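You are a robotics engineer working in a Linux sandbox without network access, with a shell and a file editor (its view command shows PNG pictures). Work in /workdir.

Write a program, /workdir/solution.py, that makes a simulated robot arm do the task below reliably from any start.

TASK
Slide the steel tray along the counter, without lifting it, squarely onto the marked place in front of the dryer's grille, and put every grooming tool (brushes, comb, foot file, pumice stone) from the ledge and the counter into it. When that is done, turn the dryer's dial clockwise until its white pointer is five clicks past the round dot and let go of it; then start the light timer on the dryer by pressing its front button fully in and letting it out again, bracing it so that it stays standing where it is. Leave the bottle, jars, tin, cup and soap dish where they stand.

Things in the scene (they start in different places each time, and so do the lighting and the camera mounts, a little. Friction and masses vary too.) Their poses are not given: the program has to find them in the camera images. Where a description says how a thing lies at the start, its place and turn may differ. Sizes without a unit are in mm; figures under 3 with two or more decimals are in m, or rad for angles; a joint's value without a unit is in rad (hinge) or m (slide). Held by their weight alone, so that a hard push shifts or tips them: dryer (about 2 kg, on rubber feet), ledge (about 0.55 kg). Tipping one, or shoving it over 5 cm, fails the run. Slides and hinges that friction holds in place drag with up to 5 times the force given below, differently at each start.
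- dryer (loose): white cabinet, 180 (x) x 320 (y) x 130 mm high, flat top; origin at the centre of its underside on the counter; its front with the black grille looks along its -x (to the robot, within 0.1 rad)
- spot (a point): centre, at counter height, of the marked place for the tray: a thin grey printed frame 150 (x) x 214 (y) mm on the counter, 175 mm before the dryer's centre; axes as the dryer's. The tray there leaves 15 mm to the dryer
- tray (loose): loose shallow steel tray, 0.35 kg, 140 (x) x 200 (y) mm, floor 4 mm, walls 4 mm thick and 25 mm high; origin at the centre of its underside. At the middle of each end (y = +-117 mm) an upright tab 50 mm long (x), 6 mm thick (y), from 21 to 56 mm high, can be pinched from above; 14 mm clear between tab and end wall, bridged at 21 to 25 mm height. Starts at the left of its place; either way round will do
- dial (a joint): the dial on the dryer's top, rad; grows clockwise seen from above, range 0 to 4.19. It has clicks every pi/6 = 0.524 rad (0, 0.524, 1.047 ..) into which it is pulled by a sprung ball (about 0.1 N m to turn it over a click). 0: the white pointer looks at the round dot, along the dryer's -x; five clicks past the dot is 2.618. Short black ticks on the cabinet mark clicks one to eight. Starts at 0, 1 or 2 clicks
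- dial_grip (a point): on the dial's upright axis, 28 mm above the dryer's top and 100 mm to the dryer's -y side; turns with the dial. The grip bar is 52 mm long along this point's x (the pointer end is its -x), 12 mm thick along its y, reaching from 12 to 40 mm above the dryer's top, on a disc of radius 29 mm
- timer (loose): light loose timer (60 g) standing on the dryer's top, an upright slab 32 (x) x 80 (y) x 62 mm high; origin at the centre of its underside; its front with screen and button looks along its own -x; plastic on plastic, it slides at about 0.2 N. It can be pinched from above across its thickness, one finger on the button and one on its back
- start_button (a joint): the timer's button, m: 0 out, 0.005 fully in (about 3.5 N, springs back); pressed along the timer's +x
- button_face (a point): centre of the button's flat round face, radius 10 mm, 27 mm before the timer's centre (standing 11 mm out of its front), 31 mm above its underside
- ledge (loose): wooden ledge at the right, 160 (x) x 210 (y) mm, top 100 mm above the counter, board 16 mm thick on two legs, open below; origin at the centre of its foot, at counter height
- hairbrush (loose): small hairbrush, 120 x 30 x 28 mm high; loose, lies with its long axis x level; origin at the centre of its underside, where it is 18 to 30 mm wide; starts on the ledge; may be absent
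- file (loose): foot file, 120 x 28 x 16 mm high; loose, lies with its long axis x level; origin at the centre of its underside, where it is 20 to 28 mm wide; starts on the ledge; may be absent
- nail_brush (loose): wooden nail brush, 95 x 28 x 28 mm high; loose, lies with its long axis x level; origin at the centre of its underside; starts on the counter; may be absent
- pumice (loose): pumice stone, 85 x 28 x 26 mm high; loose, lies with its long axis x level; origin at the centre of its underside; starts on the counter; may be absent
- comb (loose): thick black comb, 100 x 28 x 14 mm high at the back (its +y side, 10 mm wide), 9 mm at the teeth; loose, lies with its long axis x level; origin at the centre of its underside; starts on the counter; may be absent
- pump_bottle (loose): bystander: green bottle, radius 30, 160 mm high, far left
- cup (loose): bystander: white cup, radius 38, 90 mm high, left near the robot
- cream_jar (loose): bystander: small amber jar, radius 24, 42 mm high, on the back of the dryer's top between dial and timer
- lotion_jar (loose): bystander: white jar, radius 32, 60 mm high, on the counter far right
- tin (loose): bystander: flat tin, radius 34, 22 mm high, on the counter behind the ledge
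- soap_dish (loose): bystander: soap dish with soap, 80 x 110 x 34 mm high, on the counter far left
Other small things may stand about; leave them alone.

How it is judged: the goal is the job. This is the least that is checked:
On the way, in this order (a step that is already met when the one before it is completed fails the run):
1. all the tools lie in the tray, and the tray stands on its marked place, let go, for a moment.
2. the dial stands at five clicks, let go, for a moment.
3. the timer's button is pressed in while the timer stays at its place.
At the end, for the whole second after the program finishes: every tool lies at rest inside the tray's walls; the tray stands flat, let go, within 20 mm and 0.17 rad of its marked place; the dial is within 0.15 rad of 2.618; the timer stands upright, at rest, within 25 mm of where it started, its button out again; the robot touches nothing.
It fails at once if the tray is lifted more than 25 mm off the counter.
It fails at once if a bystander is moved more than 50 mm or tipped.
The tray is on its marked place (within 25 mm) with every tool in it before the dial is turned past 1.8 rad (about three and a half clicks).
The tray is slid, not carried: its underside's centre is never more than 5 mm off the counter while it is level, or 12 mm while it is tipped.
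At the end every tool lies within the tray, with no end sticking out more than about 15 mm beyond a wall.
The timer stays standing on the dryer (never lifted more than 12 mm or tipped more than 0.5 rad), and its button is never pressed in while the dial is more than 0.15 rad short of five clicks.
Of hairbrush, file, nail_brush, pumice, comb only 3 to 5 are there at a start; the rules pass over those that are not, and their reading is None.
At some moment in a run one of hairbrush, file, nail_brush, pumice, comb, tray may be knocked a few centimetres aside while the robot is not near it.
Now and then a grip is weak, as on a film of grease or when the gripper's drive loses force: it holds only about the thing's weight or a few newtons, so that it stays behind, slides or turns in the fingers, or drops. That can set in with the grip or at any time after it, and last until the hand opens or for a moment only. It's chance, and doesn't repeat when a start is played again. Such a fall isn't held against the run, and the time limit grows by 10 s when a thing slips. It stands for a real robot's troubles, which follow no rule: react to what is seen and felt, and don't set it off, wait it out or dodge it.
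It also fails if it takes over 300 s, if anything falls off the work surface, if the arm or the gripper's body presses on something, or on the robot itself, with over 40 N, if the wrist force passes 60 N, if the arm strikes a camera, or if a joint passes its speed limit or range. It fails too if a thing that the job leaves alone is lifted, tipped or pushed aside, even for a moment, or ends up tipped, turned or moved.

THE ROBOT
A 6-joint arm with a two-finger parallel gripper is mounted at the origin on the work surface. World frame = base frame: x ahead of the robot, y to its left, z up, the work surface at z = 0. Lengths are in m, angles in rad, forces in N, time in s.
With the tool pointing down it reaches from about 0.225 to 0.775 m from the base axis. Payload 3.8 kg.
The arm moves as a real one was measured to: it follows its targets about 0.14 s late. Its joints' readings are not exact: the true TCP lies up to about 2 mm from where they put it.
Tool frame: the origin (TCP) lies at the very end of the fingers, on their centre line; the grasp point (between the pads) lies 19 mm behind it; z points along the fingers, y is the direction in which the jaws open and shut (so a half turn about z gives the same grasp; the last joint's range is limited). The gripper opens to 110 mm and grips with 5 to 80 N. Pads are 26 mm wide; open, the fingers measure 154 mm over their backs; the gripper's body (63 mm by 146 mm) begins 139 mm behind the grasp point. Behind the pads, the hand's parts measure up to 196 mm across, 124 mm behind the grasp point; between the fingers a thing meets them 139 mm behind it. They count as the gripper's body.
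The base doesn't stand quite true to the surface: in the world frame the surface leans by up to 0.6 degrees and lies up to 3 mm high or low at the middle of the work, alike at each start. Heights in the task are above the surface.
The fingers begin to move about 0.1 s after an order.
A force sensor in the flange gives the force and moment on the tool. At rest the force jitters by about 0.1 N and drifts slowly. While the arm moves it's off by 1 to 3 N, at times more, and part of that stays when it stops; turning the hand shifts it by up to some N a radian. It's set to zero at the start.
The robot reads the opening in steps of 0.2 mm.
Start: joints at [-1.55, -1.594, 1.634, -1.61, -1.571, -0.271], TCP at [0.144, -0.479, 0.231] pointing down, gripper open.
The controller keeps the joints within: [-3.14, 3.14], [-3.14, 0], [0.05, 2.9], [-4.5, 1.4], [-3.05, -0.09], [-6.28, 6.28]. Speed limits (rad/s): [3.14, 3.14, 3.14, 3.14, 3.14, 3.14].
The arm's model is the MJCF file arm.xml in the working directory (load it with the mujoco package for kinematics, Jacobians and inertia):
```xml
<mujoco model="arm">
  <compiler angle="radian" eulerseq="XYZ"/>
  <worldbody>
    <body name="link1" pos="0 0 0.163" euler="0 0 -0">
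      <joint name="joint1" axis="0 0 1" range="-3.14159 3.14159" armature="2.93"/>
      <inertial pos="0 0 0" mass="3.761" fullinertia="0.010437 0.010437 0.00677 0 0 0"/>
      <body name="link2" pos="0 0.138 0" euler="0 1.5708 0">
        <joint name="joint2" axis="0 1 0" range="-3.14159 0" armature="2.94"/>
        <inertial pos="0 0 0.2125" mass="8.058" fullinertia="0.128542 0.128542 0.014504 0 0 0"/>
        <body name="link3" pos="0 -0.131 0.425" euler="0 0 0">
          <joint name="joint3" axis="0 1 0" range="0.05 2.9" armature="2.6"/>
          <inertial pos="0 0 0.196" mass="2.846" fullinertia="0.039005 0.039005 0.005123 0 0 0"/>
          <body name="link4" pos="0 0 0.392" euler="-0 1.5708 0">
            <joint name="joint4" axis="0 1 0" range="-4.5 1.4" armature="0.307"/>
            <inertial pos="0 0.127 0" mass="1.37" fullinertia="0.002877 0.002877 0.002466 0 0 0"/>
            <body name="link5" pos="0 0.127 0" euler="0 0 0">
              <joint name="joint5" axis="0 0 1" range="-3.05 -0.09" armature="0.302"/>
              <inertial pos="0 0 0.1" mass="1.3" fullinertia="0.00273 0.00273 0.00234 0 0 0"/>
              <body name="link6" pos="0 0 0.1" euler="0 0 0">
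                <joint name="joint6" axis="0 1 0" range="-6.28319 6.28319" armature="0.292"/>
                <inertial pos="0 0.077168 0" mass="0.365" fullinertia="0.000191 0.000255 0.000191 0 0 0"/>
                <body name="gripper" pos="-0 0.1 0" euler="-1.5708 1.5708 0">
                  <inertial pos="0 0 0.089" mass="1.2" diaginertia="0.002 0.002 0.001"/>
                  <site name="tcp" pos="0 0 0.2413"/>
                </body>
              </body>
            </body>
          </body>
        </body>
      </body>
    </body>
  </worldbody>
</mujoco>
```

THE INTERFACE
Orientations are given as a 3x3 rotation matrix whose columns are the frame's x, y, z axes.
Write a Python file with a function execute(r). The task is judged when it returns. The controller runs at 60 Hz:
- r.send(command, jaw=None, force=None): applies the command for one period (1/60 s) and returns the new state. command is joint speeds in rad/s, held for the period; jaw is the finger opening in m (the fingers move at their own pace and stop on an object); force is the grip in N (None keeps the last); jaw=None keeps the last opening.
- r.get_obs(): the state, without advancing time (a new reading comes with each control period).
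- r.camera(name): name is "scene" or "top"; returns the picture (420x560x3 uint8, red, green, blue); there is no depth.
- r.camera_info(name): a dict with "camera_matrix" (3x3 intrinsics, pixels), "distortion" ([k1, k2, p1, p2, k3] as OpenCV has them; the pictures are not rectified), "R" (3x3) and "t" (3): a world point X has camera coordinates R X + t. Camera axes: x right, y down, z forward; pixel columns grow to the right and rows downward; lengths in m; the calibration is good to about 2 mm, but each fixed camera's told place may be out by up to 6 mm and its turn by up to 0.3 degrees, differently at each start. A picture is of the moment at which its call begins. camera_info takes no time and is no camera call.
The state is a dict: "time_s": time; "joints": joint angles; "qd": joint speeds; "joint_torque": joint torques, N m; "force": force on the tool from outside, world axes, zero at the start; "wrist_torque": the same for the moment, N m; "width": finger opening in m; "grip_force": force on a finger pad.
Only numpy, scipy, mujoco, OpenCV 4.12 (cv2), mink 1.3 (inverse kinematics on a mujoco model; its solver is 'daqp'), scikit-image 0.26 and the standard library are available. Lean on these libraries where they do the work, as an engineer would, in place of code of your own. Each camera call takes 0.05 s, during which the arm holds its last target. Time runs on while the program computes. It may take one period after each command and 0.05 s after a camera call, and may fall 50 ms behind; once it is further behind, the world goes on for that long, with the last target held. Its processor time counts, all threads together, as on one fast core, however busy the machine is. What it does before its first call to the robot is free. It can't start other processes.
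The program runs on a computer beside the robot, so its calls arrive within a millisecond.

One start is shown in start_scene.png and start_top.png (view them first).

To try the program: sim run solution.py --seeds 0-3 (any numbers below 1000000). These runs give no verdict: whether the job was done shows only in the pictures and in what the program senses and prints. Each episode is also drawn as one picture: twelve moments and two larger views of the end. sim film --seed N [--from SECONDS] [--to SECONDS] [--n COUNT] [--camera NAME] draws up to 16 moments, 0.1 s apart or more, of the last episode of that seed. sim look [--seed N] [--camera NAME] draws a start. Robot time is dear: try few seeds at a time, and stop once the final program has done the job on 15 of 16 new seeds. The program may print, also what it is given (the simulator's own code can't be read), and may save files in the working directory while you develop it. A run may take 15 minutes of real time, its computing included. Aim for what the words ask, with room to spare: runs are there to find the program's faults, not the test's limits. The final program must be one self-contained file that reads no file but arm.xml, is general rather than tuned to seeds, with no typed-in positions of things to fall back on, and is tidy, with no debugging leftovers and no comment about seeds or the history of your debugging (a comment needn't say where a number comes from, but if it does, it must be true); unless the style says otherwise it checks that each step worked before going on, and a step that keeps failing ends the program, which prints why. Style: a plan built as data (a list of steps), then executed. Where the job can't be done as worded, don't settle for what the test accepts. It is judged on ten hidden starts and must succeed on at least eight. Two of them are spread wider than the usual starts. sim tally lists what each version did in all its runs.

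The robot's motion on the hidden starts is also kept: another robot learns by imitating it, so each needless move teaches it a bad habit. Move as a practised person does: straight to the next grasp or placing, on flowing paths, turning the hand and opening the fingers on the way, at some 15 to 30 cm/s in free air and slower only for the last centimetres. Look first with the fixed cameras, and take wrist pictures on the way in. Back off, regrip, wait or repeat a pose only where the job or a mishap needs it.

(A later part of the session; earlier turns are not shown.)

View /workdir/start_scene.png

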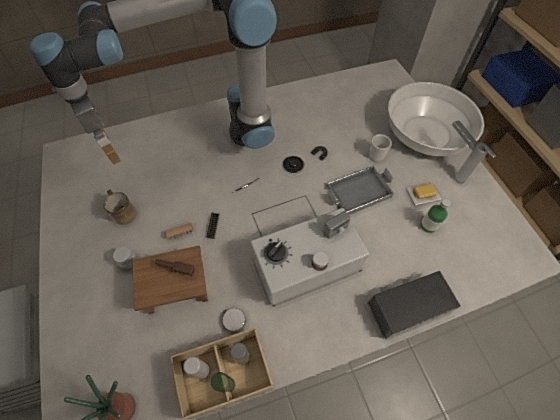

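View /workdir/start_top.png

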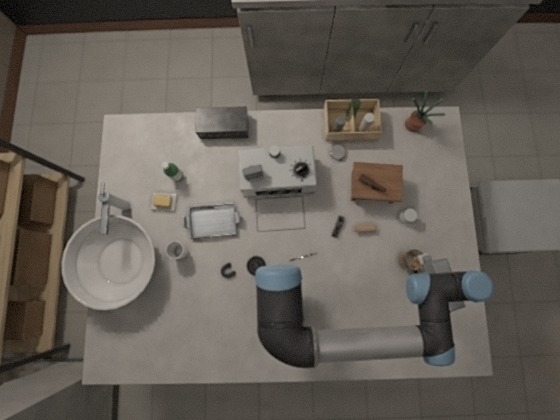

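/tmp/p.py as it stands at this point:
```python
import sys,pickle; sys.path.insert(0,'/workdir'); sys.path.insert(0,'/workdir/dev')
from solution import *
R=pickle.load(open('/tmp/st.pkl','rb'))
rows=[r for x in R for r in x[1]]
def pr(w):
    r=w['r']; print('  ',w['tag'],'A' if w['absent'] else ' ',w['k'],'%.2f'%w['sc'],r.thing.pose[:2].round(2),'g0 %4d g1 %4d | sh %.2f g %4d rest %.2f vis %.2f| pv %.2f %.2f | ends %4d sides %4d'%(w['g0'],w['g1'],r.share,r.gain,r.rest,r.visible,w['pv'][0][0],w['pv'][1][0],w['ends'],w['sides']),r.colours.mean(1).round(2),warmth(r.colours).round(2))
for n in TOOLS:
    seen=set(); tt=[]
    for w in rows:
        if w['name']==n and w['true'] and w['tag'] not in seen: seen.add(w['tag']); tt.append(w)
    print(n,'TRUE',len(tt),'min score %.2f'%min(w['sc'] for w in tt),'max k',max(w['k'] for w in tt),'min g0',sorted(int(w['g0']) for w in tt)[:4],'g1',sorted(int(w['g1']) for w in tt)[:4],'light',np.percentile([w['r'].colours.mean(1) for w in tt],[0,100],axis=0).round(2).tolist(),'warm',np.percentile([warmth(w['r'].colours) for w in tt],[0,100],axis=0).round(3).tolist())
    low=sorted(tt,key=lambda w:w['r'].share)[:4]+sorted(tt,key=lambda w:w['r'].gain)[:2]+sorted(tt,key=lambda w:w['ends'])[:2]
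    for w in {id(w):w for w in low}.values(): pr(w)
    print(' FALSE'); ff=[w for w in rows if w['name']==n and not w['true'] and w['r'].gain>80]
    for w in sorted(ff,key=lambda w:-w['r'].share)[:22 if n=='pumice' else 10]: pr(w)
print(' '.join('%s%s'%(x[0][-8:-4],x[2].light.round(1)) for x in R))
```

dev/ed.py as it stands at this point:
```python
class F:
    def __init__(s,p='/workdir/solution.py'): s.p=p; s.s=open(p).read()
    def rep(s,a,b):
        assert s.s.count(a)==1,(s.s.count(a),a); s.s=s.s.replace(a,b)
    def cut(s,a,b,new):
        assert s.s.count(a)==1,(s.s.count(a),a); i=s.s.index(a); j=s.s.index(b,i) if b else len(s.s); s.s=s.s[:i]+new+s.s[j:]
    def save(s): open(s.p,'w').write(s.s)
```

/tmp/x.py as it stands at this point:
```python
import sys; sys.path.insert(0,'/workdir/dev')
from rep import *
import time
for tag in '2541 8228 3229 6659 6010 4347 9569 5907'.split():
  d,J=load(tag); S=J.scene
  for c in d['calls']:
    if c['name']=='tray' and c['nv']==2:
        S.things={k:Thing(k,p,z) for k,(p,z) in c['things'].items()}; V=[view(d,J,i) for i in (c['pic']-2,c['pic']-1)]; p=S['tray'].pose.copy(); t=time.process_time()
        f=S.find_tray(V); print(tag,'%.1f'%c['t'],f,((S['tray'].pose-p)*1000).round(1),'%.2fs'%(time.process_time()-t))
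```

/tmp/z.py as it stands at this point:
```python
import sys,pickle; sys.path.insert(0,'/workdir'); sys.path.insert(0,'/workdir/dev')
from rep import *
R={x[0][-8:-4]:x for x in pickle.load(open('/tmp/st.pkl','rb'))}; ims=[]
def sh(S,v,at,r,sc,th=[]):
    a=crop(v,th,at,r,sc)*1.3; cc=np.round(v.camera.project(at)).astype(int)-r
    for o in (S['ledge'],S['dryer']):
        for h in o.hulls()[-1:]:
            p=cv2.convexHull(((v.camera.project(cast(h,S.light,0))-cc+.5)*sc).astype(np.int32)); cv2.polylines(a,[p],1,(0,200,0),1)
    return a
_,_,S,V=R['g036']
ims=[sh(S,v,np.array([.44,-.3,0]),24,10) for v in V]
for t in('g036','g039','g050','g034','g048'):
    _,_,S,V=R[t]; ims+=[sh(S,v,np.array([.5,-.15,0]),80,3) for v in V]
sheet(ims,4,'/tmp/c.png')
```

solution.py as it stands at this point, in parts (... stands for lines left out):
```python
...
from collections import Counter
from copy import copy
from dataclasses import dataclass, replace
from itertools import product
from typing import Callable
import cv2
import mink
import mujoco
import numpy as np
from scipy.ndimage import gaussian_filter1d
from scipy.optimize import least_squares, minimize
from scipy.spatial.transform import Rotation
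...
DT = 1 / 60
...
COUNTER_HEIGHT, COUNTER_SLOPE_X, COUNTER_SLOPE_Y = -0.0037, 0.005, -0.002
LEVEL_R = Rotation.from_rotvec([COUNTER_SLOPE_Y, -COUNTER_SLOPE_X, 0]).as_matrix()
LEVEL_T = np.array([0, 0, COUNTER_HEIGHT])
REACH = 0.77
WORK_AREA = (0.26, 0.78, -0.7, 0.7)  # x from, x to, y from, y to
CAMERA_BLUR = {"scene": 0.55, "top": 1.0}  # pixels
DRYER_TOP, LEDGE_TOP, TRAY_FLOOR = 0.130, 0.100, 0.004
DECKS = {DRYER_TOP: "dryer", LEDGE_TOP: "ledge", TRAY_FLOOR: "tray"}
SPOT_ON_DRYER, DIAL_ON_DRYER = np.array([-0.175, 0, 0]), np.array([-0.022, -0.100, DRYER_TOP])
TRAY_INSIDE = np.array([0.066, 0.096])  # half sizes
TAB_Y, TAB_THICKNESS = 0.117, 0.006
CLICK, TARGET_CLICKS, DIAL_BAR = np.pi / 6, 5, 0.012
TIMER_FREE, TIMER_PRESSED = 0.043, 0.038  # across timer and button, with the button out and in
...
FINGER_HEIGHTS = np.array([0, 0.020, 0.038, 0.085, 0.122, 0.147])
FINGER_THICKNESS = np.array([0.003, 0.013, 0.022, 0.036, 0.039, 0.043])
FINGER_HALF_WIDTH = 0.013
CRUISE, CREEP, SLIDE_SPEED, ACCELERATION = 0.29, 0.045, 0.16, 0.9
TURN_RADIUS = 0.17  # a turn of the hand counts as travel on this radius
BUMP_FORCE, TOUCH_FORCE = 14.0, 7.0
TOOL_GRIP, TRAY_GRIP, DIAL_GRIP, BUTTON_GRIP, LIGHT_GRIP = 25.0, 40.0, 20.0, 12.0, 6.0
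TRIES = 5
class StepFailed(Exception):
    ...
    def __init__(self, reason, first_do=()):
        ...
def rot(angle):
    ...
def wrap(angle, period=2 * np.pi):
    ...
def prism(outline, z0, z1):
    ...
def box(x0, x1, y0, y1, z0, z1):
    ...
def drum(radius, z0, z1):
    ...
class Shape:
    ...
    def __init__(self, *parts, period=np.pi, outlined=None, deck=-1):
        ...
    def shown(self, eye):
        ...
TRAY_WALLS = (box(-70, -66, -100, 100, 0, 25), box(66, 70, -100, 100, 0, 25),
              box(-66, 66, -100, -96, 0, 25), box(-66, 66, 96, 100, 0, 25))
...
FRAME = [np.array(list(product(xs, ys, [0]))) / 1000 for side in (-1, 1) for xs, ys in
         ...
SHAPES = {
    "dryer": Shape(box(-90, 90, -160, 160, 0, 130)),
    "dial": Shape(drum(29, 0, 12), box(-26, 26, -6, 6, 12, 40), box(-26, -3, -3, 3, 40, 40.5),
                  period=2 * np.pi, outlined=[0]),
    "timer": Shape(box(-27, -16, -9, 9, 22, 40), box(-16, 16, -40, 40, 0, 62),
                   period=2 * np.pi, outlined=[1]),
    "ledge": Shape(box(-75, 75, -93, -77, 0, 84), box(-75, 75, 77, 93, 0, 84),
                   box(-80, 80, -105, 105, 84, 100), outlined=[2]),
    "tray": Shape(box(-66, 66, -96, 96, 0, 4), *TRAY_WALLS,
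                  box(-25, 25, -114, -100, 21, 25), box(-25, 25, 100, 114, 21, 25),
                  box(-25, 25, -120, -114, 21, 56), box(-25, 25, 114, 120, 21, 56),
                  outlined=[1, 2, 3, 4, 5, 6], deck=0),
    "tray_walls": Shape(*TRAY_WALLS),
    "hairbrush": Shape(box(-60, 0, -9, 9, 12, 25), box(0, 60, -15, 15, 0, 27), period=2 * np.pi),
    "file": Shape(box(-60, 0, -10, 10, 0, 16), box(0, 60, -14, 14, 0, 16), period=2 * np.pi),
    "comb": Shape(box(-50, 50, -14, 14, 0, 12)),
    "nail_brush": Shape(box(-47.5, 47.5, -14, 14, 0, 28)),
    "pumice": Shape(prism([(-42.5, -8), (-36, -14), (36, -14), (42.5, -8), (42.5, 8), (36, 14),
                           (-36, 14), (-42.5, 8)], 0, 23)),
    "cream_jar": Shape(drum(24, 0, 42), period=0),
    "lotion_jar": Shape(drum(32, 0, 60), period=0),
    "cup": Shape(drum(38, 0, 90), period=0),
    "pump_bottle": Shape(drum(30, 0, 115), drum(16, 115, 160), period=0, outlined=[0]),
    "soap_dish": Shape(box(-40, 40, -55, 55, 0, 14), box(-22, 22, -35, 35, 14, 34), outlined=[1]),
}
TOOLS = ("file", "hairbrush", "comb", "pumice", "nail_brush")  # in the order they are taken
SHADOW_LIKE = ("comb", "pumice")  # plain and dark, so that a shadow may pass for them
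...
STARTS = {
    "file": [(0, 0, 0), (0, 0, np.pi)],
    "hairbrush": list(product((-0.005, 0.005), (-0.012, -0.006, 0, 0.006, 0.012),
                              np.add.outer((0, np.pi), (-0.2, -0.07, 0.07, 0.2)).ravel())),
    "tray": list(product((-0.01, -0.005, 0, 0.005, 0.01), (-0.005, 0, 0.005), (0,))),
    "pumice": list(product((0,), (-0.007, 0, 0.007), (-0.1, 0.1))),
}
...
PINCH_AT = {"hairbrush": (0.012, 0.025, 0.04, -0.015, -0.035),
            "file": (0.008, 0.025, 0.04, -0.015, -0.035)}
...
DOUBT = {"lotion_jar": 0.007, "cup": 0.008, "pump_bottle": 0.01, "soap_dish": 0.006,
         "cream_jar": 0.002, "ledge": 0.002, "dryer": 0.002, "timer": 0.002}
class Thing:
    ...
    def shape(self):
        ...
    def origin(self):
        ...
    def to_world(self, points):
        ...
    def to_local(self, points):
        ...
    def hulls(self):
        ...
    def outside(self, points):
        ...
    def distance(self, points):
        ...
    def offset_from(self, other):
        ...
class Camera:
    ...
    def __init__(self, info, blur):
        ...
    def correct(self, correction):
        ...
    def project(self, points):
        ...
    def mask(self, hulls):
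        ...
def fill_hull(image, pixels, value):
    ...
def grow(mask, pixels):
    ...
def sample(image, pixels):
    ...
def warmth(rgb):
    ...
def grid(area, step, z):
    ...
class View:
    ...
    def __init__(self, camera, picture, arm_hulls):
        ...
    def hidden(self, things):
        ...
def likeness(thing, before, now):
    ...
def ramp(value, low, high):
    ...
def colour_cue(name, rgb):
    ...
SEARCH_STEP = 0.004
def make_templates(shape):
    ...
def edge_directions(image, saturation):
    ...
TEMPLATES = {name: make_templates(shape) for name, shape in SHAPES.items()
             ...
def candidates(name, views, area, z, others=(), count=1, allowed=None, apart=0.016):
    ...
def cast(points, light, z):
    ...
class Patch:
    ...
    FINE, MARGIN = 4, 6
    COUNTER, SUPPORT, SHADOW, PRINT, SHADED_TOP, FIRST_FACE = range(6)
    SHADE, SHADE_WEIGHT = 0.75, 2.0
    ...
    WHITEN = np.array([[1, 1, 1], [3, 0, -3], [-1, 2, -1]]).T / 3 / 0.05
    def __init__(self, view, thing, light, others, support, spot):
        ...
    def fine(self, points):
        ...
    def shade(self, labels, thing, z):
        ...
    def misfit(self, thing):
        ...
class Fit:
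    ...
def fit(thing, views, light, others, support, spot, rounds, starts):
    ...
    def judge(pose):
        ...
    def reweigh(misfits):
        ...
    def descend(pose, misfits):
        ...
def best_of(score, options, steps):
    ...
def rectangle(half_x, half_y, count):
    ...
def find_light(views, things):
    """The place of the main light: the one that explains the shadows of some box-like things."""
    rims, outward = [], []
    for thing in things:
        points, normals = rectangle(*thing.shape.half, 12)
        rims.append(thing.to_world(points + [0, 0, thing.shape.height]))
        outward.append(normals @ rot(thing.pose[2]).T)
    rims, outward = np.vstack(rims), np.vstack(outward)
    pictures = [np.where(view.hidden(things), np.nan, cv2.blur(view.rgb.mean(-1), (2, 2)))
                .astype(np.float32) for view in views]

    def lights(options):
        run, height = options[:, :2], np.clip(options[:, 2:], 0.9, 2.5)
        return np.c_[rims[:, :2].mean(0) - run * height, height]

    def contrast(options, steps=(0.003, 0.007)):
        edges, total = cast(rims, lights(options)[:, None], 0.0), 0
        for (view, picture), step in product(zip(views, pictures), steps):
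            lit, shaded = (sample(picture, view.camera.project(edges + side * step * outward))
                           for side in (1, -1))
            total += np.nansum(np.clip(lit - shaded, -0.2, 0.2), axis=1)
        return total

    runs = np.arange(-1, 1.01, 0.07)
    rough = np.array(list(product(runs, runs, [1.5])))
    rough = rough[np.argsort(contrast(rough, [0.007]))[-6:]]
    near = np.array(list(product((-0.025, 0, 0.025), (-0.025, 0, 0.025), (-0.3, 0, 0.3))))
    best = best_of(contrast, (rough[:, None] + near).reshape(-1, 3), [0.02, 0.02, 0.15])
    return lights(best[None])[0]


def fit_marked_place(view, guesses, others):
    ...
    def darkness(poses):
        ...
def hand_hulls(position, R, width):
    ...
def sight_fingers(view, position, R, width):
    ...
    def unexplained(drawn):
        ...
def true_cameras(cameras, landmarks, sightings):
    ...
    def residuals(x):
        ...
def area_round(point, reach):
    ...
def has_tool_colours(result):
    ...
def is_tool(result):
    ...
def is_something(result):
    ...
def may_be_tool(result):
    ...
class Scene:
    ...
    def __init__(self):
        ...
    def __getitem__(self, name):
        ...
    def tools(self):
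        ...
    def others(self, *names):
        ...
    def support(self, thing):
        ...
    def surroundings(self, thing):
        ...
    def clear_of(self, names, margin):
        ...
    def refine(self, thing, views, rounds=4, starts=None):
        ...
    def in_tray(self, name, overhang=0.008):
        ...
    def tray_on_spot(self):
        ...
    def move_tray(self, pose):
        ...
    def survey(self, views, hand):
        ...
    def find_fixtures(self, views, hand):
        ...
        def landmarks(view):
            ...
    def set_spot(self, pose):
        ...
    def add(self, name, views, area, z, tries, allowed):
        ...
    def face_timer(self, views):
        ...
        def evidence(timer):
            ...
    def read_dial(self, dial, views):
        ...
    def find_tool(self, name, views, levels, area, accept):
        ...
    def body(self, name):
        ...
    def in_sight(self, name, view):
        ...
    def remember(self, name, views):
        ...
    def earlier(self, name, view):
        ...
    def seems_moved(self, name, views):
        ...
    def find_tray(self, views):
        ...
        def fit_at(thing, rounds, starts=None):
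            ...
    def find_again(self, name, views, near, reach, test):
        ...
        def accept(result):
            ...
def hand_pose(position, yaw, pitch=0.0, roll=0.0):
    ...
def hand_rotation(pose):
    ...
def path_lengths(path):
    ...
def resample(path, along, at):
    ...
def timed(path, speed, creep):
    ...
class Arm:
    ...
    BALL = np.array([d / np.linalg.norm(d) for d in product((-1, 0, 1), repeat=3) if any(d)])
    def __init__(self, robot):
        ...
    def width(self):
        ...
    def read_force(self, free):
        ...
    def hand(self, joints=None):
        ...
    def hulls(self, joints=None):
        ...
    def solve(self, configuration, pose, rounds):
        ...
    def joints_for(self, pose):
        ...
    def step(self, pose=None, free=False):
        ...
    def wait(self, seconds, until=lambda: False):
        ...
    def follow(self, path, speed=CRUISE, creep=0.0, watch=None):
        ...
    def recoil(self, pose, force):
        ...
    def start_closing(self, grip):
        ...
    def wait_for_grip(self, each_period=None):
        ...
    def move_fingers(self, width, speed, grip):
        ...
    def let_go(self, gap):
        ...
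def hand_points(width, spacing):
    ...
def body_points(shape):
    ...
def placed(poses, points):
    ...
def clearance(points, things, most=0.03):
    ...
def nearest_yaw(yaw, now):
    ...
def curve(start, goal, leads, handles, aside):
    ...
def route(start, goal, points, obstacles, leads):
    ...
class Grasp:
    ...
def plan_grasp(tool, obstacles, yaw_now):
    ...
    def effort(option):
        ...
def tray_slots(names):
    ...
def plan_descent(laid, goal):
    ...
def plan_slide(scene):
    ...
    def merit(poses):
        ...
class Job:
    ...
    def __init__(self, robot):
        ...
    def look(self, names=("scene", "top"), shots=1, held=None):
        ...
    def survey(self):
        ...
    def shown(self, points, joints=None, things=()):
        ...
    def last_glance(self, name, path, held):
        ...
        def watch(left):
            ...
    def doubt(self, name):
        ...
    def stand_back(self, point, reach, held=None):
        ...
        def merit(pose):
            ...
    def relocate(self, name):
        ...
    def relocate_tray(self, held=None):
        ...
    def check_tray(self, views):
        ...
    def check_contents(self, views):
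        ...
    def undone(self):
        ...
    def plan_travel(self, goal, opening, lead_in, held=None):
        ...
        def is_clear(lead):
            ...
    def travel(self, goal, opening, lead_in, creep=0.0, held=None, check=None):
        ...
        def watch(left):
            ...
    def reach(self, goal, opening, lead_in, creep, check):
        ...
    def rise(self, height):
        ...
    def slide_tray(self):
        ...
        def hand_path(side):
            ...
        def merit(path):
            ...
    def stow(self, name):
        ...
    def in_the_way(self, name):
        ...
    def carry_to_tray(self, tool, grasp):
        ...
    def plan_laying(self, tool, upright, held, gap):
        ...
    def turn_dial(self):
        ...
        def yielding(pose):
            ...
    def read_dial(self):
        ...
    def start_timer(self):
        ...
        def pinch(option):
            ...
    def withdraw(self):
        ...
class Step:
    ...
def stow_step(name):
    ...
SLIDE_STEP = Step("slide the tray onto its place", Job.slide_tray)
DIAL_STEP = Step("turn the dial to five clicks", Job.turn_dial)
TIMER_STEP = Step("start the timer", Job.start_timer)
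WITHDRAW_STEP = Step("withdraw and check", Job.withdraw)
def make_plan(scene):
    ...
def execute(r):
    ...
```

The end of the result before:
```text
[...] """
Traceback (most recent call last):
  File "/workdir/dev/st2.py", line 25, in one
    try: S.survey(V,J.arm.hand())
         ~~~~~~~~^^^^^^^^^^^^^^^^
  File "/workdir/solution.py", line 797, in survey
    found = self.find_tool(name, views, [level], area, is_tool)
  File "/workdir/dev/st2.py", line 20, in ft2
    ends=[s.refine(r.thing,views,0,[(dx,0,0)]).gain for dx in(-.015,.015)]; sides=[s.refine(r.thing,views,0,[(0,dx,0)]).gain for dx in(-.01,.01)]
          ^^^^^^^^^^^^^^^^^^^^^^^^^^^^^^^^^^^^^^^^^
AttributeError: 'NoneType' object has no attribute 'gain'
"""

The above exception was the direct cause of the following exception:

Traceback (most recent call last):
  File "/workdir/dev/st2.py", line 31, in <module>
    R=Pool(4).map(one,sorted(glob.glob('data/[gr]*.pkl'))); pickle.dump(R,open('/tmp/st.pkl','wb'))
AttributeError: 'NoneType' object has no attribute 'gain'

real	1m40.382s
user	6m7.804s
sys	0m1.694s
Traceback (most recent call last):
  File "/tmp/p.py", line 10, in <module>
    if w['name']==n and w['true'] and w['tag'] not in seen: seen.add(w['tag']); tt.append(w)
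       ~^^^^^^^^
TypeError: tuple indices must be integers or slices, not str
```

```bash
cd /workdir && export OPENBLAS_NUM_THREADS=1 OMP_NUM_THREADS=1; sed -i 's/if not r: continue/if not r or not s.refine(r.thing,views,0): continue/' dev/st2.py; python dev/st2.py; python /tmp/p.py
```

```text
g036 missing {'pumice'}
file TRUE 60 min score 0.73 max k 0 min g0 [972, 1067, 1210, 1331] g1 [1035, 1249, 1388, 1471] light [[0.84, 0.48], [1.34, 0.91]] warm [[-0.011, 0.006], [0.029, 0.05]]
   g057   0 1.06 [ 0.5  -0.23] g0  972 g1 1035 | sh 0.40 g 1038 rest 0.84 vis 1.00| pv 0.39 0.41 | ends  430 sides  816 [0.95 0.59] [-0.    0.02]
   g019   0 1.07 [ 0.56 -0.38] g0 1424 g1 1548 | sh 0.43 g 1554 rest 1.06 vis 1.00| pv 0.41 0.44 | ends  293 sides 1137 [1.1  0.77] [-0.01  0.01]
   g006   0 1.20 [ 0.54 -0.43] g0 1459 g1 1506 | sh 0.45 g 1504 rest 0.93 vis 1.00| pv 0.46 0.44 | ends  381 sides 1049 [1.06 0.75] [0.01 0.04]
   4623   0 1.14 [ 0.54 -0.43] g0 1574 g1 1672 | sh 0.46 g 1675 rest 1.01 vis 1.00| pv 0.42 0.51 | ends  559 sides 1159 [1.2  0.74] [0.02 0.05]
   g067   0 1.17 [ 0.5  -0.41] g0 1067 g1 1249 | sh 0.53 g 1280 rest 0.60 vis 1.00| pv 0.57 0.46 | ends  436 sides  883 [0.84 0.48] [0.01 0.04]
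   g058   0 1.05 [ 0.58 -0.29] g0 1210 g1 1388 | sh 0.49 g 1371 rest 0.75 vis 1.00| pv 0.52 0.44 | ends  338 sides  973 [0.93 0.57] [0.02 0.04]
 FALSE
   3473   1 0.52 [ 0.63 -0.33] g0 1772 g1 1837 | sh 0.66 g 1908 rest 0.50 vis 1.00| pv 0.64 0.69 | ends  396 sides  970 [0.39 0.4 ] [0.18 0.17]
   g053 A 1 0.41 [ 0.49 -0.43] g0 1514 g1 1553 | sh 0.62 g 1561 rest 0.51 vis 1.00| pv 0.61 0.64 | ends  374 sides  933 [0.46 0.49] [0.14 0.13]
   g055   3 0.39 [ 0.54 -0.41] g0 1125 g1 1188 | sh 0.61 g 1213 rest 0.40 vis 1.00| pv 0.57 0.68 | ends  261 sides  518 [0.44 0.46] [0.19 0.17]
   g000 A 0 0.44 [ 0.49 -0.45] g0 1185 g1 1235 | sh 0.60 g 1197 rest 0.43 vis 1.00| pv 0.58 0.64 | ends  263 sides  367 [0.36 0.35] [0.18 0.16]
   6010 A 0 0.45 [ 0.49 -0.45] g0 1180 g1 1235 | sh 0.60 g 1188 rest 0.43 vis 1.00| pv 0.57 0.65 | ends  264 sides  383 [0.36 0.35] [0.18 0.16]
   g036   2 0.43 [ 0.52 -0.27] g0 1639 g1 1718 | sh 0.60 g 1819 rest 0.66 vis 1.00| pv 0.58 0.63 | ends  309 sides  659 [0.46 0.47] [0.17 0.17]
   g060   3 0.40 [ 0.59 -0.27] g0 1522 g1 1539 | sh 0.60 g 1573 rest 0.56 vis 1.00| pv 0.56 0.66 | ends  276 sides  658 [0.39 0.41] [0.18 0.17]
   g035   3 0.42 [ 0.53 -0.28] g0 1312 g1 1525 | sh 0.60 g 1753 rest 0.63 vis 1.00| pv 0.60 0.59 | ends  408 sides  629 [0.37 0.39] [0.22 0.19]
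   g011   1 0.53 [ 0.56 -0.37] g0 1361 g1 1410 | sh 0.59 g 1410 rest 0.51 vis 1.00| pv 0.55 0.64 | ends  265 sides  703 [0.41 0.41] [0.17 0.15]
   g058   1 0.41 [ 0.6  -0.37] g0 1416 g1 1499 | sh 0.59 g 1466 rest 0.54 vis 1.00| pv 0.54 0.66 | ends  290 sides  635 [0.38 0.39] [0.21 0.19]
hairbrush TRUE 60 min score 0.49 max k 1 min g0 [329, 384, 475, 532] g1 [862, 895, 971, 1047] light [[0.32, 0.35], [0.56, 0.72]] warm [[0.078, 0.06], [0.244, 0.212]]
   g033   0 0.58 [ 0.48 -0.4 ] g0 1052 g1 1485 | sh 0.35 g 1248 rest 1.15 vis 1.00| pv 0.27 0.64 | ends  407 sides  656 [0.56 0.72] [0.08 0.06]
   g016   0 0.55 [ 0.55 -0.4 ] g0  563 g1  895 | sh 0.37 g  670 rest 0.58 vis 1.00| pv 0.28 0.52 | ends  355 sides  330 [0.46 0.48] [0.15 0.15]
   g057   0 0.67 [ 0.44 -0.33] g0  925 g1 1055 | sh 0.38 g  944 rest 0.79 vis 1.00| pv 0.38 0.35 | ends  111 sides  429 [0.38 0.41] [0.14 0.14]
   g012   0 0.60 [ 0.59 -0.33] g0  844 g1 1326 | sh 0.39 g  936 rest 0.72 vis 1.00| pv 0.27 0.63 | ends  353 sides  292 [0.42 0.43] [0.16 0.17]
   9569   0 0.53 [ 0.55 -0.44] g0  753 g1 1130 | sh 0.41 g  685 rest 0.48 vis 1.00| pv 0.36 0.44 | ends  362 sides  197 [0.45 0.44] [0.18 0.17]
   g019   0 0.80 [ 0.61 -0.27] g0  877 g1 1154 | sh 0.45 g 1302 rest 0.81 vis 1.00| pv 0.39 0.53 | ends   50 sides  810 [0.48 0.51] [0.15 0.15]
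 FALSE
   g034   1 0.35 [ 0.55 -0.41] g0  968 g1 1184 | sh 0.47 g 1188 rest 0.63 vis 1.00| pv 0.44 0.51 | ends  168 sides  555 [0.76 0.5 ] [0.15 0.15]
   g057   1 0.59 [ 0.51 -0.2 ] g0  589 g1  678 | sh 0.46 g  685 rest 0.64 vis 0.84| pv 0.60 0.05 | ends  131 sides  462 [0.49 0.57] [0.14 0.15]
   g053   2 0.28 [ 0.54 -0.42] g0  674 g1  978 | sh 0.44 g 1014 rest 0.67 vis 1.00| pv 0.39 0.49 | ends  170 sides  596 [0.71 0.5 ] [0.17 0.13]
   g019   1 0.46 [ 0.65 -0.28] g0  973 g1 1205 | sh 0.43 g 1274 rest 0.87 vis 1.00| pv 0.41 0.44 | ends   81 sides  657 [0.62 0.51] [0.06 0.14]
   g060   1 0.41 [ 0.62 -0.24] g0  697 g1  945 | sh 0.40 g 1009 rest 0.78 vis 1.00| pv 0.35 0.48 | ends   32 sides  379 [0.65 0.41] [0.18 0.17]
   3229   3 0.28 [ 0.64 -0.26] g0  884 g1 1236 | sh 0.39 g 1235 rest 0.95 vis 1.00| pv 0.40 0.33 | ends  160 sides  604 [0.73 0.47] [0.2  0.15]
   g032   1 0.30 [ 0.66 -0.34] g0  708 g1  830 | sh 0.39 g  855 rest 0.68 vis 1.00| pv 0.30 0.52 | ends  102 sides  247 [0.61 0.4 ] [0.18 0.17]
   3473   1 0.37 [ 0.68 -0.32] g0  896 g1 1025 | sh 0.38 g 1096 rest 0.85 vis 1.00| pv 0.36 0.40 | ends   90 sides  456 [0.62 0.4 ] [0.19 0.17]
   g039   1 0.38 [ 0.61 -0.31] g0  864 g1 1122 | sh 0.38 g 1075 rest 0.87 vis 1.00| pv 0.35 0.36 | ends  127 sides  484 [0.72 0.47] [0.2  0.18]
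   g062   1 0.34 [ 0.49 -0.2 ] g0  730 g1  970 | sh 0.38 g  977 rest 0.90 vis 1.00| pv 0.33 0.40 | ends  -54 sides  474 [0.62 0.47] [0.18 0.17]
comb TRUE 58 min score 0.57 max k 0 min g0 [816, 860, 1032, 1212] g1 [868, 1055, 1067, 1298] light [[0.26], [0.66]] warm [[0.007], [0.032]]
   g055   0 0.57 [ 0.37 -0.35] g0  816 g1  868 | sh 0.50 g  881 rest 0.62 vis 1.00| pv 0.49 0.51 | ends  124 sides  194 [0.53] [0.02]
   g009   0 1.12 [ 0.32 -0.37] g0 1782 g1 1796 | sh 0.53 g 1826 rest 1.12 vis 1.00| pv 0.58 0.46 | ends  502 sides  959 [0.47] [0.01]
   g000   0 1.43 [ 0.35 -0.24] g0 1558 g1 1651 | sh 0.54 g 1667 rest 0.98 vis 1.00| pv 0.52 0.56 | ends  497 sides 1083 [0.3] [0.02]
   6010   0 1.43 [ 0.35 -0.24] g0 1558 g1 1665 | sh 0.54 g 1681 rest 0.97 vis 1.00| pv 0.52 0.57 | ends  471 sides 1085 [0.3] [0.02]
   g057   0 1.11 [ 0.36 -0.25] g0 1032 g1 1067 | sh 0.60 g 1049 rest 0.67 vis 1.00| pv 0.43 0.69 | ends  346 sides  498 [0.66] [0.01]
   g065   0 1.49 [0.52 0.26] g0 1307 g1 1680 | sh 0.70 g 1695 rest 0.59 vis 0.97| pv 0.68 0.73 | ends  228 sides 1027 [0.36] [0.02]
 FALSE
   g016   2 0.36 [ 0.46 -0.44] g0  516 g1  611 | sh 0.74 g  652 rest 0.38 vis 1.00| pv nan 0.74 | ends  162 sides  262 [0.77] [0.11]
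   g044 A 1 0.43 [ 0.32 -0.38] g0 1576 g1 1909 | sh 0.68 g 1959 rest 0.62 vis 1.00| pv 0.64 0.72 | ends  495 sides  604 [0.69] [0.13]
   g066 A 1 0.39 [0.57 0.43] g0 1946 g1 2074 | sh 0.65 g 1994 rest 0.74 vis 1.00| pv 0.62 0.71 | ends  419 sides  671 [0.8] [0.14]
   g018   2 0.39 [0.64 0.3 ] g0 1444 g1 1639 | sh 0.64 g 1734 rest 0.64 vis 1.00| pv 0.62 0.67 | ends  419 sides  584 [0.76] [0.14]
   g041 A 0 0.55 [ 0.49 -0.44] g0 1473 g1 1651 | sh 0.63 g 1610 rest 0.58 vis 1.00| pv 0.61 0.68 | ends  231 sides  615 [0.77] [0.01]
   g005   2 0.53 [0.51 0.4 ] g0 1835 g1 1871 | sh 0.63 g 1846 rest 0.96 vis 0.84| pv 0.57 0.75 | ends  317 sides  491 [0.67] [0.02]
   g032   1 0.53 [ 0.35 -0.37] g0 1388 g1 1400 | sh 0.63 g 1397 rest 0.55 vis 1.00| pv 0.55 0.73 | ends  203 sides  571 [0.66] [0.01]
   g033   1 0.42 [ 0.33 -0.35] g0 1144 g1 1151 | sh 0.63 g 1152 rest 0.57 vis 1.00| pv 0.64 0.62 | ends  220 sides  473 [0.72] [0.01]
   g035   2 0.42 [ 0.39 -0.41] g0 1489 g1 1569 | sh 0.63 g 1576 rest 0.63 vis 1.00| pv 0.61 0.66 | ends  260 sides  654 [0.7] [0.15]
   g043   2 0.61 [0.55 0.4 ] g0 1434 g1 1482 | sh 0.63 g 1469 rest 0.59 vis 1.00| pv 0.58 0.69 | ends  292 sides  583 [0.58] [0.02]
pumice TRUE 55 min score 0.52 max k 3 min g0 [-29, 300, 450, 467] g1 [674, 757, 877, 905] light [[0.49], [0.88]] warm [[-0.008], [0.023]]
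   g067   0 0.91 [ 0.38 -0.26] g0  805 g1  877 | sh 0.47 g  893 rest 0.76 vis 1.00| pv 0.35 0.60 | ends  562 sides  403 [0.53] [0.02]
   5740   0 0.91 [ 0.39 -0.19] g0  753 g1  920 | sh 0.49 g 1057 rest 0.85 vis 1.00| pv 0.40 0.57 | ends  378 sides  -10 [0.69] [0.01]
   g054   1 0.75 [ 0.42 -0.26] g0  300 g1  955 | sh 0.49 g 1028 rest 0.81 vis 1.00| pv 0.46 0.53 | ends  411 sides  456 [0.79] [-0.]
   g001   0 0.91 [ 0.39 -0.18] g0  777 g1  919 | sh 0.50 g 1110 rest 0.85 vis 1.00| pv 0.43 0.57 | ends  390 sides  -76 [0.69] [0.01]
   g056   3 0.68 [ 0.34 -0.41] g0  530 g1  674 | sh 0.54 g  715 rest 0.57 vis 1.00| pv 0.56 0.53 | ends  213 sides  314 [0.66] [0.01]
   3229   1 0.64 [0.66 0.28] g0  589 g1  757 | sh 0.51 g  756 rest 0.57 vis 1.00| pv 0.54 0.48 | ends  324 sides  272 [0.49] [0.02]
   g057   0 1.06 [ 0.31 -0.34] g0  790 g1  912 | sh 0.64 g  888 rest 0.48 vis 1.00| pv 0.59 0.69 | ends  248 sides  485 [0.78] [0.01]
 FALSE
   g016   2 0.50 [ 0.64 -0.4 ] g0    2 g1   10 | sh 0.57 g  105 rest 0.20 vis 0.38| pv 0.57 nan | ends   28 sides   17 [0.71] [0.02]
   g014   4 0.49 [0.63 0.29] g0  -25 g1   52 | sh 0.55 g   83 rest 0.23 vis 0.35| pv nan 0.53 | ends   15 sides   23 [0.8] [0.03]
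   g068   2 0.58 [ 0.68 -0.18] g0  405 g1  420 | sh 0.53 g  397 rest 0.50 vis 0.86| pv 0.54 0.49 | ends   97 sides  262 [0.6] [0.02]
   g045   2 0.63 [0.65 0.47] g0  383 g1  675 | sh 0.53 g  984 rest 0.82 vis 0.83| pv 0.46 0.65 | ends  176 sides  350 [0.79] [0.]
   g067   3 0.55 [ 0.43 -0.35] g0  100 g1  137 | sh 0.52 g  127 rest 0.34 vis 0.78| pv nan 0.52 | ends   34 sides   43 [0.88] [0.01]
   g001   3 0.55 [0.25 0.51] g0  181 g1  406 | sh 0.52 g  440 rest 0.70 vis 1.00| pv 0.29 0.50 | ends  -45 sides   51 [0.64] [0.01]
   g012 A 4 0.51 [0.26 0.5 ] g0  140 g1  299 | sh 0.50 g  351 rest 0.64 vis 0.99| pv nan 0.49 | ends   13 sides  110 [0.65] [0.]
   g068   5 0.50 [ 0.54 -0.32] g0   -7 g1   66 | sh 0.50 g  131 rest 0.40 vis 0.69| pv nan 0.56 | ends   17 sides    8 [0.75] [0.02]
   g046   2 0.49 [ 0.64 -0.33] g0  -45 g1   99 | sh 0.50 g   97 rest 0.25 vis 0.39| pv 0.52 nan | ends   -3 sides   20 [0.85] [0.01]
   4623 A 5 0.50 [0.68 0.49] g0  200 g1  201 | sh 0.49 g  203 rest 0.32 vis 0.87| pv 0.49 nan | ends    9 sides   56 [1.22] [-0.01]
   3229   0 0.85 [ 0.52 -0.28] g0   60 g1  201 | sh 0.47 g  211 rest 0.59 vis 0.83| pv nan 0.47 | ends   39 sides   91 [0.77] [0.02]
   g034 A 5 0.47 [0.24 0.12] g0    1 g1 1609 | sh 0.47 g 1703 rest 1.54 vis 1.00| pv 0.40 0.46 | ends  555 sides  199 [0.28] [0.01]
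   g057   4 0.42 [0.35 0.46] g0  504 g1  622 | sh 0.46 g  336 rest 0.69 vis 0.59| pv 0.47 0.44 | ends   54 sides   51 [0.81] [0.01]
   5740   3 0.54 [0.25 0.51] g0  183 g1  400 | sh 0.45 g  546 rest 0.75 vis 1.00| pv 0.29 0.50 | ends   73 sides  169 [0.65] [0.]
   g053 A 4 0.40 [0.24 0.13] g0 -110 g1 1066 | sh 0.44 g 1417 rest 1.46 vis 1.00| pv 0.32 0.51 | ends  516 sides  231 [0.42] [0.]
   g012 A 0 0.74 [ 0.63 -0.27] g0  154 g1  215 | sh 0.42 g  225 rest 0.55 vis 0.92| pv 0.36 0.56 | ends  139 sides  125 [0.59] [0.03]
   2541   1 0.56 [0.68 0.45] g0  595 g1  653 | sh 0.42 g  717 rest 0.91 vis 0.92| pv 0.39 0.45 | ends   79 sides  270 [0.88] [0.]
   3473 A 4 0.57 [0.25 0.56] g0  155 g1  830 | sh 0.42 g  937 rest 1.20 vis 1.00| pv 0.40 0.37 | ends  105 sides  358 [0.51] [0.01]
   g008 A 1 0.58 [0.67 0.41] g0  170 g1  482 | sh 0.42 g  602 rest 0.85 vis 0.78| pv 0.32 0.53 | ends   83 sides  332 [0.86] [0.]
   g036   5 0.46 [ 0.4  -0.27] g0   95 g1  326 | sh 0.41 g  195 rest 0.59 vis 0.95| pv nan 0.41 | ends   83 sides   82 [0.8] [0.01]
   g063   4 0.46 [0.26 0.5 ] g0  165 g1  618 | sh 0.40 g  635 rest 0.78 vis 1.00| pv 0.29 0.49 | ends   49 sides  174 [0.72] [-0.]
   g043   3 0.63 [0.63 0.48] g0   16 g1  117 | sh 0.40 g  140 rest 0.54 vis 0.67| pv nan 0.37 | ends   29 sides  118 [0.81] [0.]
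nail_brush TRUE 58 min score 0.60 max k 0 min g0 [432, 614, 681, 734] g1 [513, 649, 752, 798] light [[0.65], [1.12]] warm [[0.084], [0.16]]
   g050   0 0.65 [ 0.37 -0.26] g0  681 g1  752 | sh 0.40 g  754 rest 0.87 vis 1.00| pv 0.38 0.40 | ends  378 sides  274 [0.73] [0.09]
   g014   0 0.87 [0.64 0.31] g0  986 g1 1012 | sh 0.46 g 1024 rest 0.79 vis 1.00| pv 0.51 0.33 | ends  302 sides  270 [0.68] [0.13]
   g067   0 0.86 [ 0.34 -0.4 ] g0  817 g1  859 | sh 0.50 g  847 rest 0.59 vis 1.00| pv 0.42 0.61 | ends  357 sides  406 [0.75] [0.12]
   g003   0 0.86 [0.53 0.4 ] g0 1218 g1 1611 | sh 0.52 g 1624 rest 1.17 vis 1.00| pv 0.52 0.50 | ends  293 sides  840 [1.] [0.13]
   g008   0 0.71 [ 0.44 -0.34] g0  432 g1  513 | sh 0.66 g  427 rest 0.48 vis 0.75| pv nan 0.66 | ends  124 sides  170 [0.77] [0.14]
   g016   0 0.71 [ 0.46 -0.43] g0  614 g1  649 | sh 0.72 g  623 rest 0.36 vis 1.00| pv nan 0.72 | ends  178 sides  168 [0.78] [0.11]
   g057   0 0.75 [0.57 0.22] g0  958 g1  995 | sh 0.53 g 1012 rest 0.68 vis 1.00| pv 0.39 0.67 | ends  113 sides  420 [1.01] [0.11]
 FALSE
   g005 A 0 0.49 [0.51 0.39] g0 1833 g1 2013 | sh 0.67 g 2056 rest 0.84 vis 0.87| pv 0.64 0.75 | ends  350 sides  283 [0.74] [0.02]
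   g047 A 0 0.37 [ 0.37 -0.32] g0 1199 g1 1354 | sh 0.64 g 1390 rest 0.53 vis 1.00| pv 0.62 0.67 | ends  194 sides  468 [0.79] [0.01]
   g044   1 0.47 [0.57 0.28] g0 1402 g1 1681 | sh 0.64 g 1727 rest 0.68 vis 1.00| pv 0.60 0.69 | ends  243 sides  804 [0.69] [0.01]
   g032   1 0.43 [ 0.35 -0.37] g0 1298 g1 1384 | sh 0.63 g 1396 rest 0.53 vis 1.00| pv 0.52 0.76 | ends   37 sides  647 [0.67] [0.01]
   g033 A 0 0.37 [ 0.34 -0.34] g0 1030 g1 1202 | sh 0.62 g 1173 rest 0.60 vis 1.00| pv 0.66 0.57 | ends  121 sides  478 [0.73] [0.01]
   g048 A 1 0.36 [0.56 0.21] g0 1028 g1 1104 | sh 0.62 g 1141 rest 0.60 vis 1.00| pv 0.64 0.60 | ends  134 sides  308 [0.73] [0.01]
   6659   1 0.43 [ 0.32 -0.32] g0 1301 g1 1423 | sh 0.60 g 1403 rest 0.70 vis 1.00| pv 0.59 0.61 | ends  347 sides  437 [0.73] [0.02]
   5460   1 0.44 [0.59 0.38] g0 1382 g1 1436 | sh 0.60 g 1454 rest 0.75 vis 0.93| pv 0.55 0.68 | ends  266 sides  752 [0.8] [-0.01]
   g041   1 0.49 [ 0.49 -0.43] g0 1454 g1 1589 | sh 0.60 g 1530 rest 0.61 vis 1.00| pv 0.54 0.70 | ends  234 sides  542 [0.8] [0.01]
   g057   1 0.49 [ 0.31 -0.34] g0  752 g1  839 | sh 0.59 g  842 rest 0.53 vis 1.00| pv 0.55 0.62 | ends  173 sides  422 [0.79] [0.01]
g000[-0.3  0.4  1.3] g001[-0.1  1.1  1.6] g002[-0.8 -0.2  1.6] g003[0.7 1.1 1.4] g004[1.2 0.8 1.4] g005[0.2 1.  1.5] g006[ 0.8 -0.5  1.6] g007[1.7 0.3 1.7] g008[0.1 0.7 1.3] g009[-0.4 -1.   1.6] g010[-0.7 -0.5  1.6] g011[-1.1  1.3  2.5] g012[0.6 0.6 1.2] g013[ 0.7 -1.5  1.8] g014[ 0.2 -1.   1.6] g015[ 1.1 -0.9  1.8] g016[-0.2  1.3  1.9] g017[ 1.5 -0.6  1.8] g018[ 0.4 -1.   1.6] g019[ 2.4 -0.8  1.8] g032[1.7 0.9 2. ] g033[-0.4 -0.8  1.6] g034[ 1.8 -0.7  2.3] g035[1.4 0.3 1.5] g036[ 1.8 -1.2  2.3] g037[0.7 0.6 1.1] g038[-0.2 -0.1  1.2] g039[ 1.9 -0.2  1.6] g040[1.3 1.2 1.8] g041[ 1.5 -0.9  1.5] g042[-0.4 -0.4  1.4] g043[ 0.7 -1.2  1.6] g044[0.4 1.  1.6] g045[-0.   0.3  1.2] g046[-0.8 -0.2  1.7] g047[ 1.2 -1.   1.5] g048[ 1.7 -0.2  1.8] g049[0.1 1.4 1.8] g050[ 1.6 -0.9  1.8] g051[ 1.1 -0.8  1.8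] g052[0.2 0.8 1.4] g053[ 1.5 -0.1  1.8] g054[ 1.5 -0.5  1.3] g055[-0.3  0.6  1.6] g056[0.9 1.  1.4] g057[ 1.3 -0.4  1.2] g058[-0.8  0.5  1.5] g059[1.5 0.9 1.7] g060[1.2 0.6 1.1] g061[0.7 1.  1.3] g062[-0.  -1.1  1.5] g063[-0.2  1.   1.4] g064[ 0.4 -0.9  1.1] g065[ 0.8 -1.   1.4] g066[-1.1  0.5  1.9] g067[ 1.9 -0.5  1.5] g068[ 1.9 -0.6  1.5] g069[-0.1  0.8  1.2] g070[-1.2  0.2  2.3] g071[1.3 0.5 1.2] 2541[-0.1  0.3  1.2] 3229[ 0.8 -0.8  1.4] 3473[1.5 0.6 1.8] 4347[0.7 1.1 1.5] 4623[-0.1 -0.9  1.8] 5460[0.4 0.8 1.5] 5740[-0.1  1.1  1.5] 5907[-0.7 -0.2  1.6] 6010[-0.5  0.5  1.5] 6659[ 0.8 -0.4  1.6] 8228[-0.2 -1.   1.8] 9569[1.2 0.8 1.3]
```

```bash
cd /workdir && export OPENBLAS_NUM_THREADS=1 OMP_NUM_THREADS=1; cd dev; cat > e8.py <<'E'
from ed import F
f=F()
f.rep('''    pictures = [np.where(view.hidden(things), np.nan, cv2.blur(view.rgb.mean(-1), (2, 2)))
                .astype(np.float32) for view in views]
''','''    pictures = [cv2.morphologyEx(cv2.blur(view.rgb.mean(-1), (3, 3)), cv2.MORPH_CLOSE,
                                 np.ones((5, 5), np.uint8)) for view in views]  # without thin lines
    for view, picture in zip(views, pictures):
        picture[view.hidden(things) > 0] = np.nan
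''')
f.save()
E
python e8.py; cd ..; cat > /tmp/l.py <<'E'
import sys,pickle,time; sys.path.insert(0,'/workdir'); sys.path.insert(0,'/workdir/dev')
from solution import *
from multiprocessing import Pool
R=pickle.load(open('/tmp/st.pkl','rb')); R0=pickle.load(open('dev/st0.pkl','rb'))
def one(i):
    f,_,S,V=R[i]; t=time.time(); new=find_light(V,[S['dryer'],S['ledge']]); t=time.time()-t; more=find_light(V,[S['dryer'],S['ledge'],S['soap_dish'] if 0 else S['tray']]); Ls=[R0[i][2].light,S.light,new,more]; out=[]
    for L in Ls:
        S.light=L; out.append(sum(S.refine(S[n],V,1).rest for n in S.tools+['pump_bottle','timer','cream_jar','lotion_jar']))
    return f[-8:-4],np.array(out),Ls,t
O=Pool(4).map(one,range(len(R)))
for t,o,Ls,_ in O:
    if np.ptp(o)>.2: print(t,(o-o.min()).round(2),*[l.round(1) for l in Ls])
print(np.mean([o-o.min() for _,o,_,_ in O],0),np.mean([o[3] for o in O]))
for o in('ledge','dryer','tray','pump_bottle','cup','soap_dish','lotion_jar'):
    print(o,np.sort([S[o].outside(S[n].to_world(body_points(S[n].shape))).min() for _,_,S,_ in R for n in S.tools if S[n].z==0])[:6].round(3),np.sort([S[o].outside(S[n].origin) for _,_,S,_ in R for n in S.tools if S[n].z==0])[:6].round(3))
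E
python /tmp/l.py
```

```text
g004 [0.27 0.04 0.05 0.  ] [1.1 0.5 1.1] [1.2 0.8 1.4] [1.1 0.7 1.2] [1.1 0.7 1.3]
g006 [0.   0.95 0.   0.87] [-0.6  0.   1.4] [ 0.8 -0.5  1.6] [-0.4 -0.   1.2] [0.9 0.1 1.8]
g019 [0.   0.88 0.08 0.64] [-0.9  0.   1.5] [ 2.4 -0.8  1.8] [-0.6 -0.1  1.3] [0.8 0.  1.1]
g040 [0.15 0.15 0.24 0.  ] [1.4 1.3 1.9] [1.3 1.2 1.8] [1.  0.6 1.2] [1.2 1.1 1.7]
g045 [0.08 0.3  0.02 0.  ] [-0.2  0.4  1.4] [-0.   0.3  1.2] [-0.2  0.4  1.5] [-0.2  0.5  1.5]
g050 [1.02 0.09 0.02 0.  ] [ 2.1 -1.   1.9] [ 1.6 -0.9  1.8] [ 1.6 -1.   1.8] [ 1.6 -1.   1.8]
g054 [0.35 0.36 0.02 0.  ] [ 1.5 -0.5  1.3] [ 1.5 -0.5  1.3] [ 1.7 -0.7  1.6] [ 1.7 -0.7  1.6]
g067 [0.02 1.15 0.   0.01] [-0.8  1.   1.8] [ 1.9 -0.5  1.5] [-0.6  0.9  1.7] [-0.7  0.9  1.7]
g068 [0.08 0.32 0.08 0.  ] [-0.7  0.9  1.8] [ 1.9 -0.6  1.5] [-1.   1.1  2.1] [-0.   0.5  1.1]
5740 [0.   0.04 0.02 0.52] [-0.1  1.1  1.5] [-0.1  1.1  1.5] [0.1 0.7 1.2] [0.3 0.4 0.9]
6659 [0.97 1.07 1.07 0.  ] [ 1.4 -0.8  1.2] [ 0.8 -0.4  1.6] [ 0.8 -0.5  1.7] [-0.8  0.5  1.5]
9569 [0.31 0.06 0.   0.  ] [1.1 0.5 1.1] [1.2 0.8 1.3] [1.1 0.8 1.3] [1.1 0.8 1.3]
[0.06933926 0.09750972 0.04471493 0.05174072] 0.09191984269354078
ledge [-0.036 -0.003  0.002  0.01   0.012  0.015] [0.012 0.029 0.029 0.041 0.043 0.047]
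dryer [0.028 0.033 0.039 0.043 0.044 0.048] [0.047 0.066 0.073 0.074 0.077 0.078]
tray [0.001 0.001 0.005 0.006 0.007 0.008] [0.025 0.034 0.044 0.045 0.046 0.048]
pump_bottle [0.009 0.014 0.015 0.017 0.021 0.024] [0.047 0.05  0.052 0.052 0.053 0.061]
cup [0.104 0.113 0.123 0.126 0.147 0.158] [0.144 0.152 0.173 0.177 0.192 0.192]
soap_dish [0.018 0.027 0.031 0.032 0.032 0.036] [0.062 0.062 0.062 0.066 0.066 0.067]
lotion_jar [0.015 0.016 0.017 0.018 0.019 0.02 ] [0.044 0.045 0.046 0.047 0.047 0.051]
```

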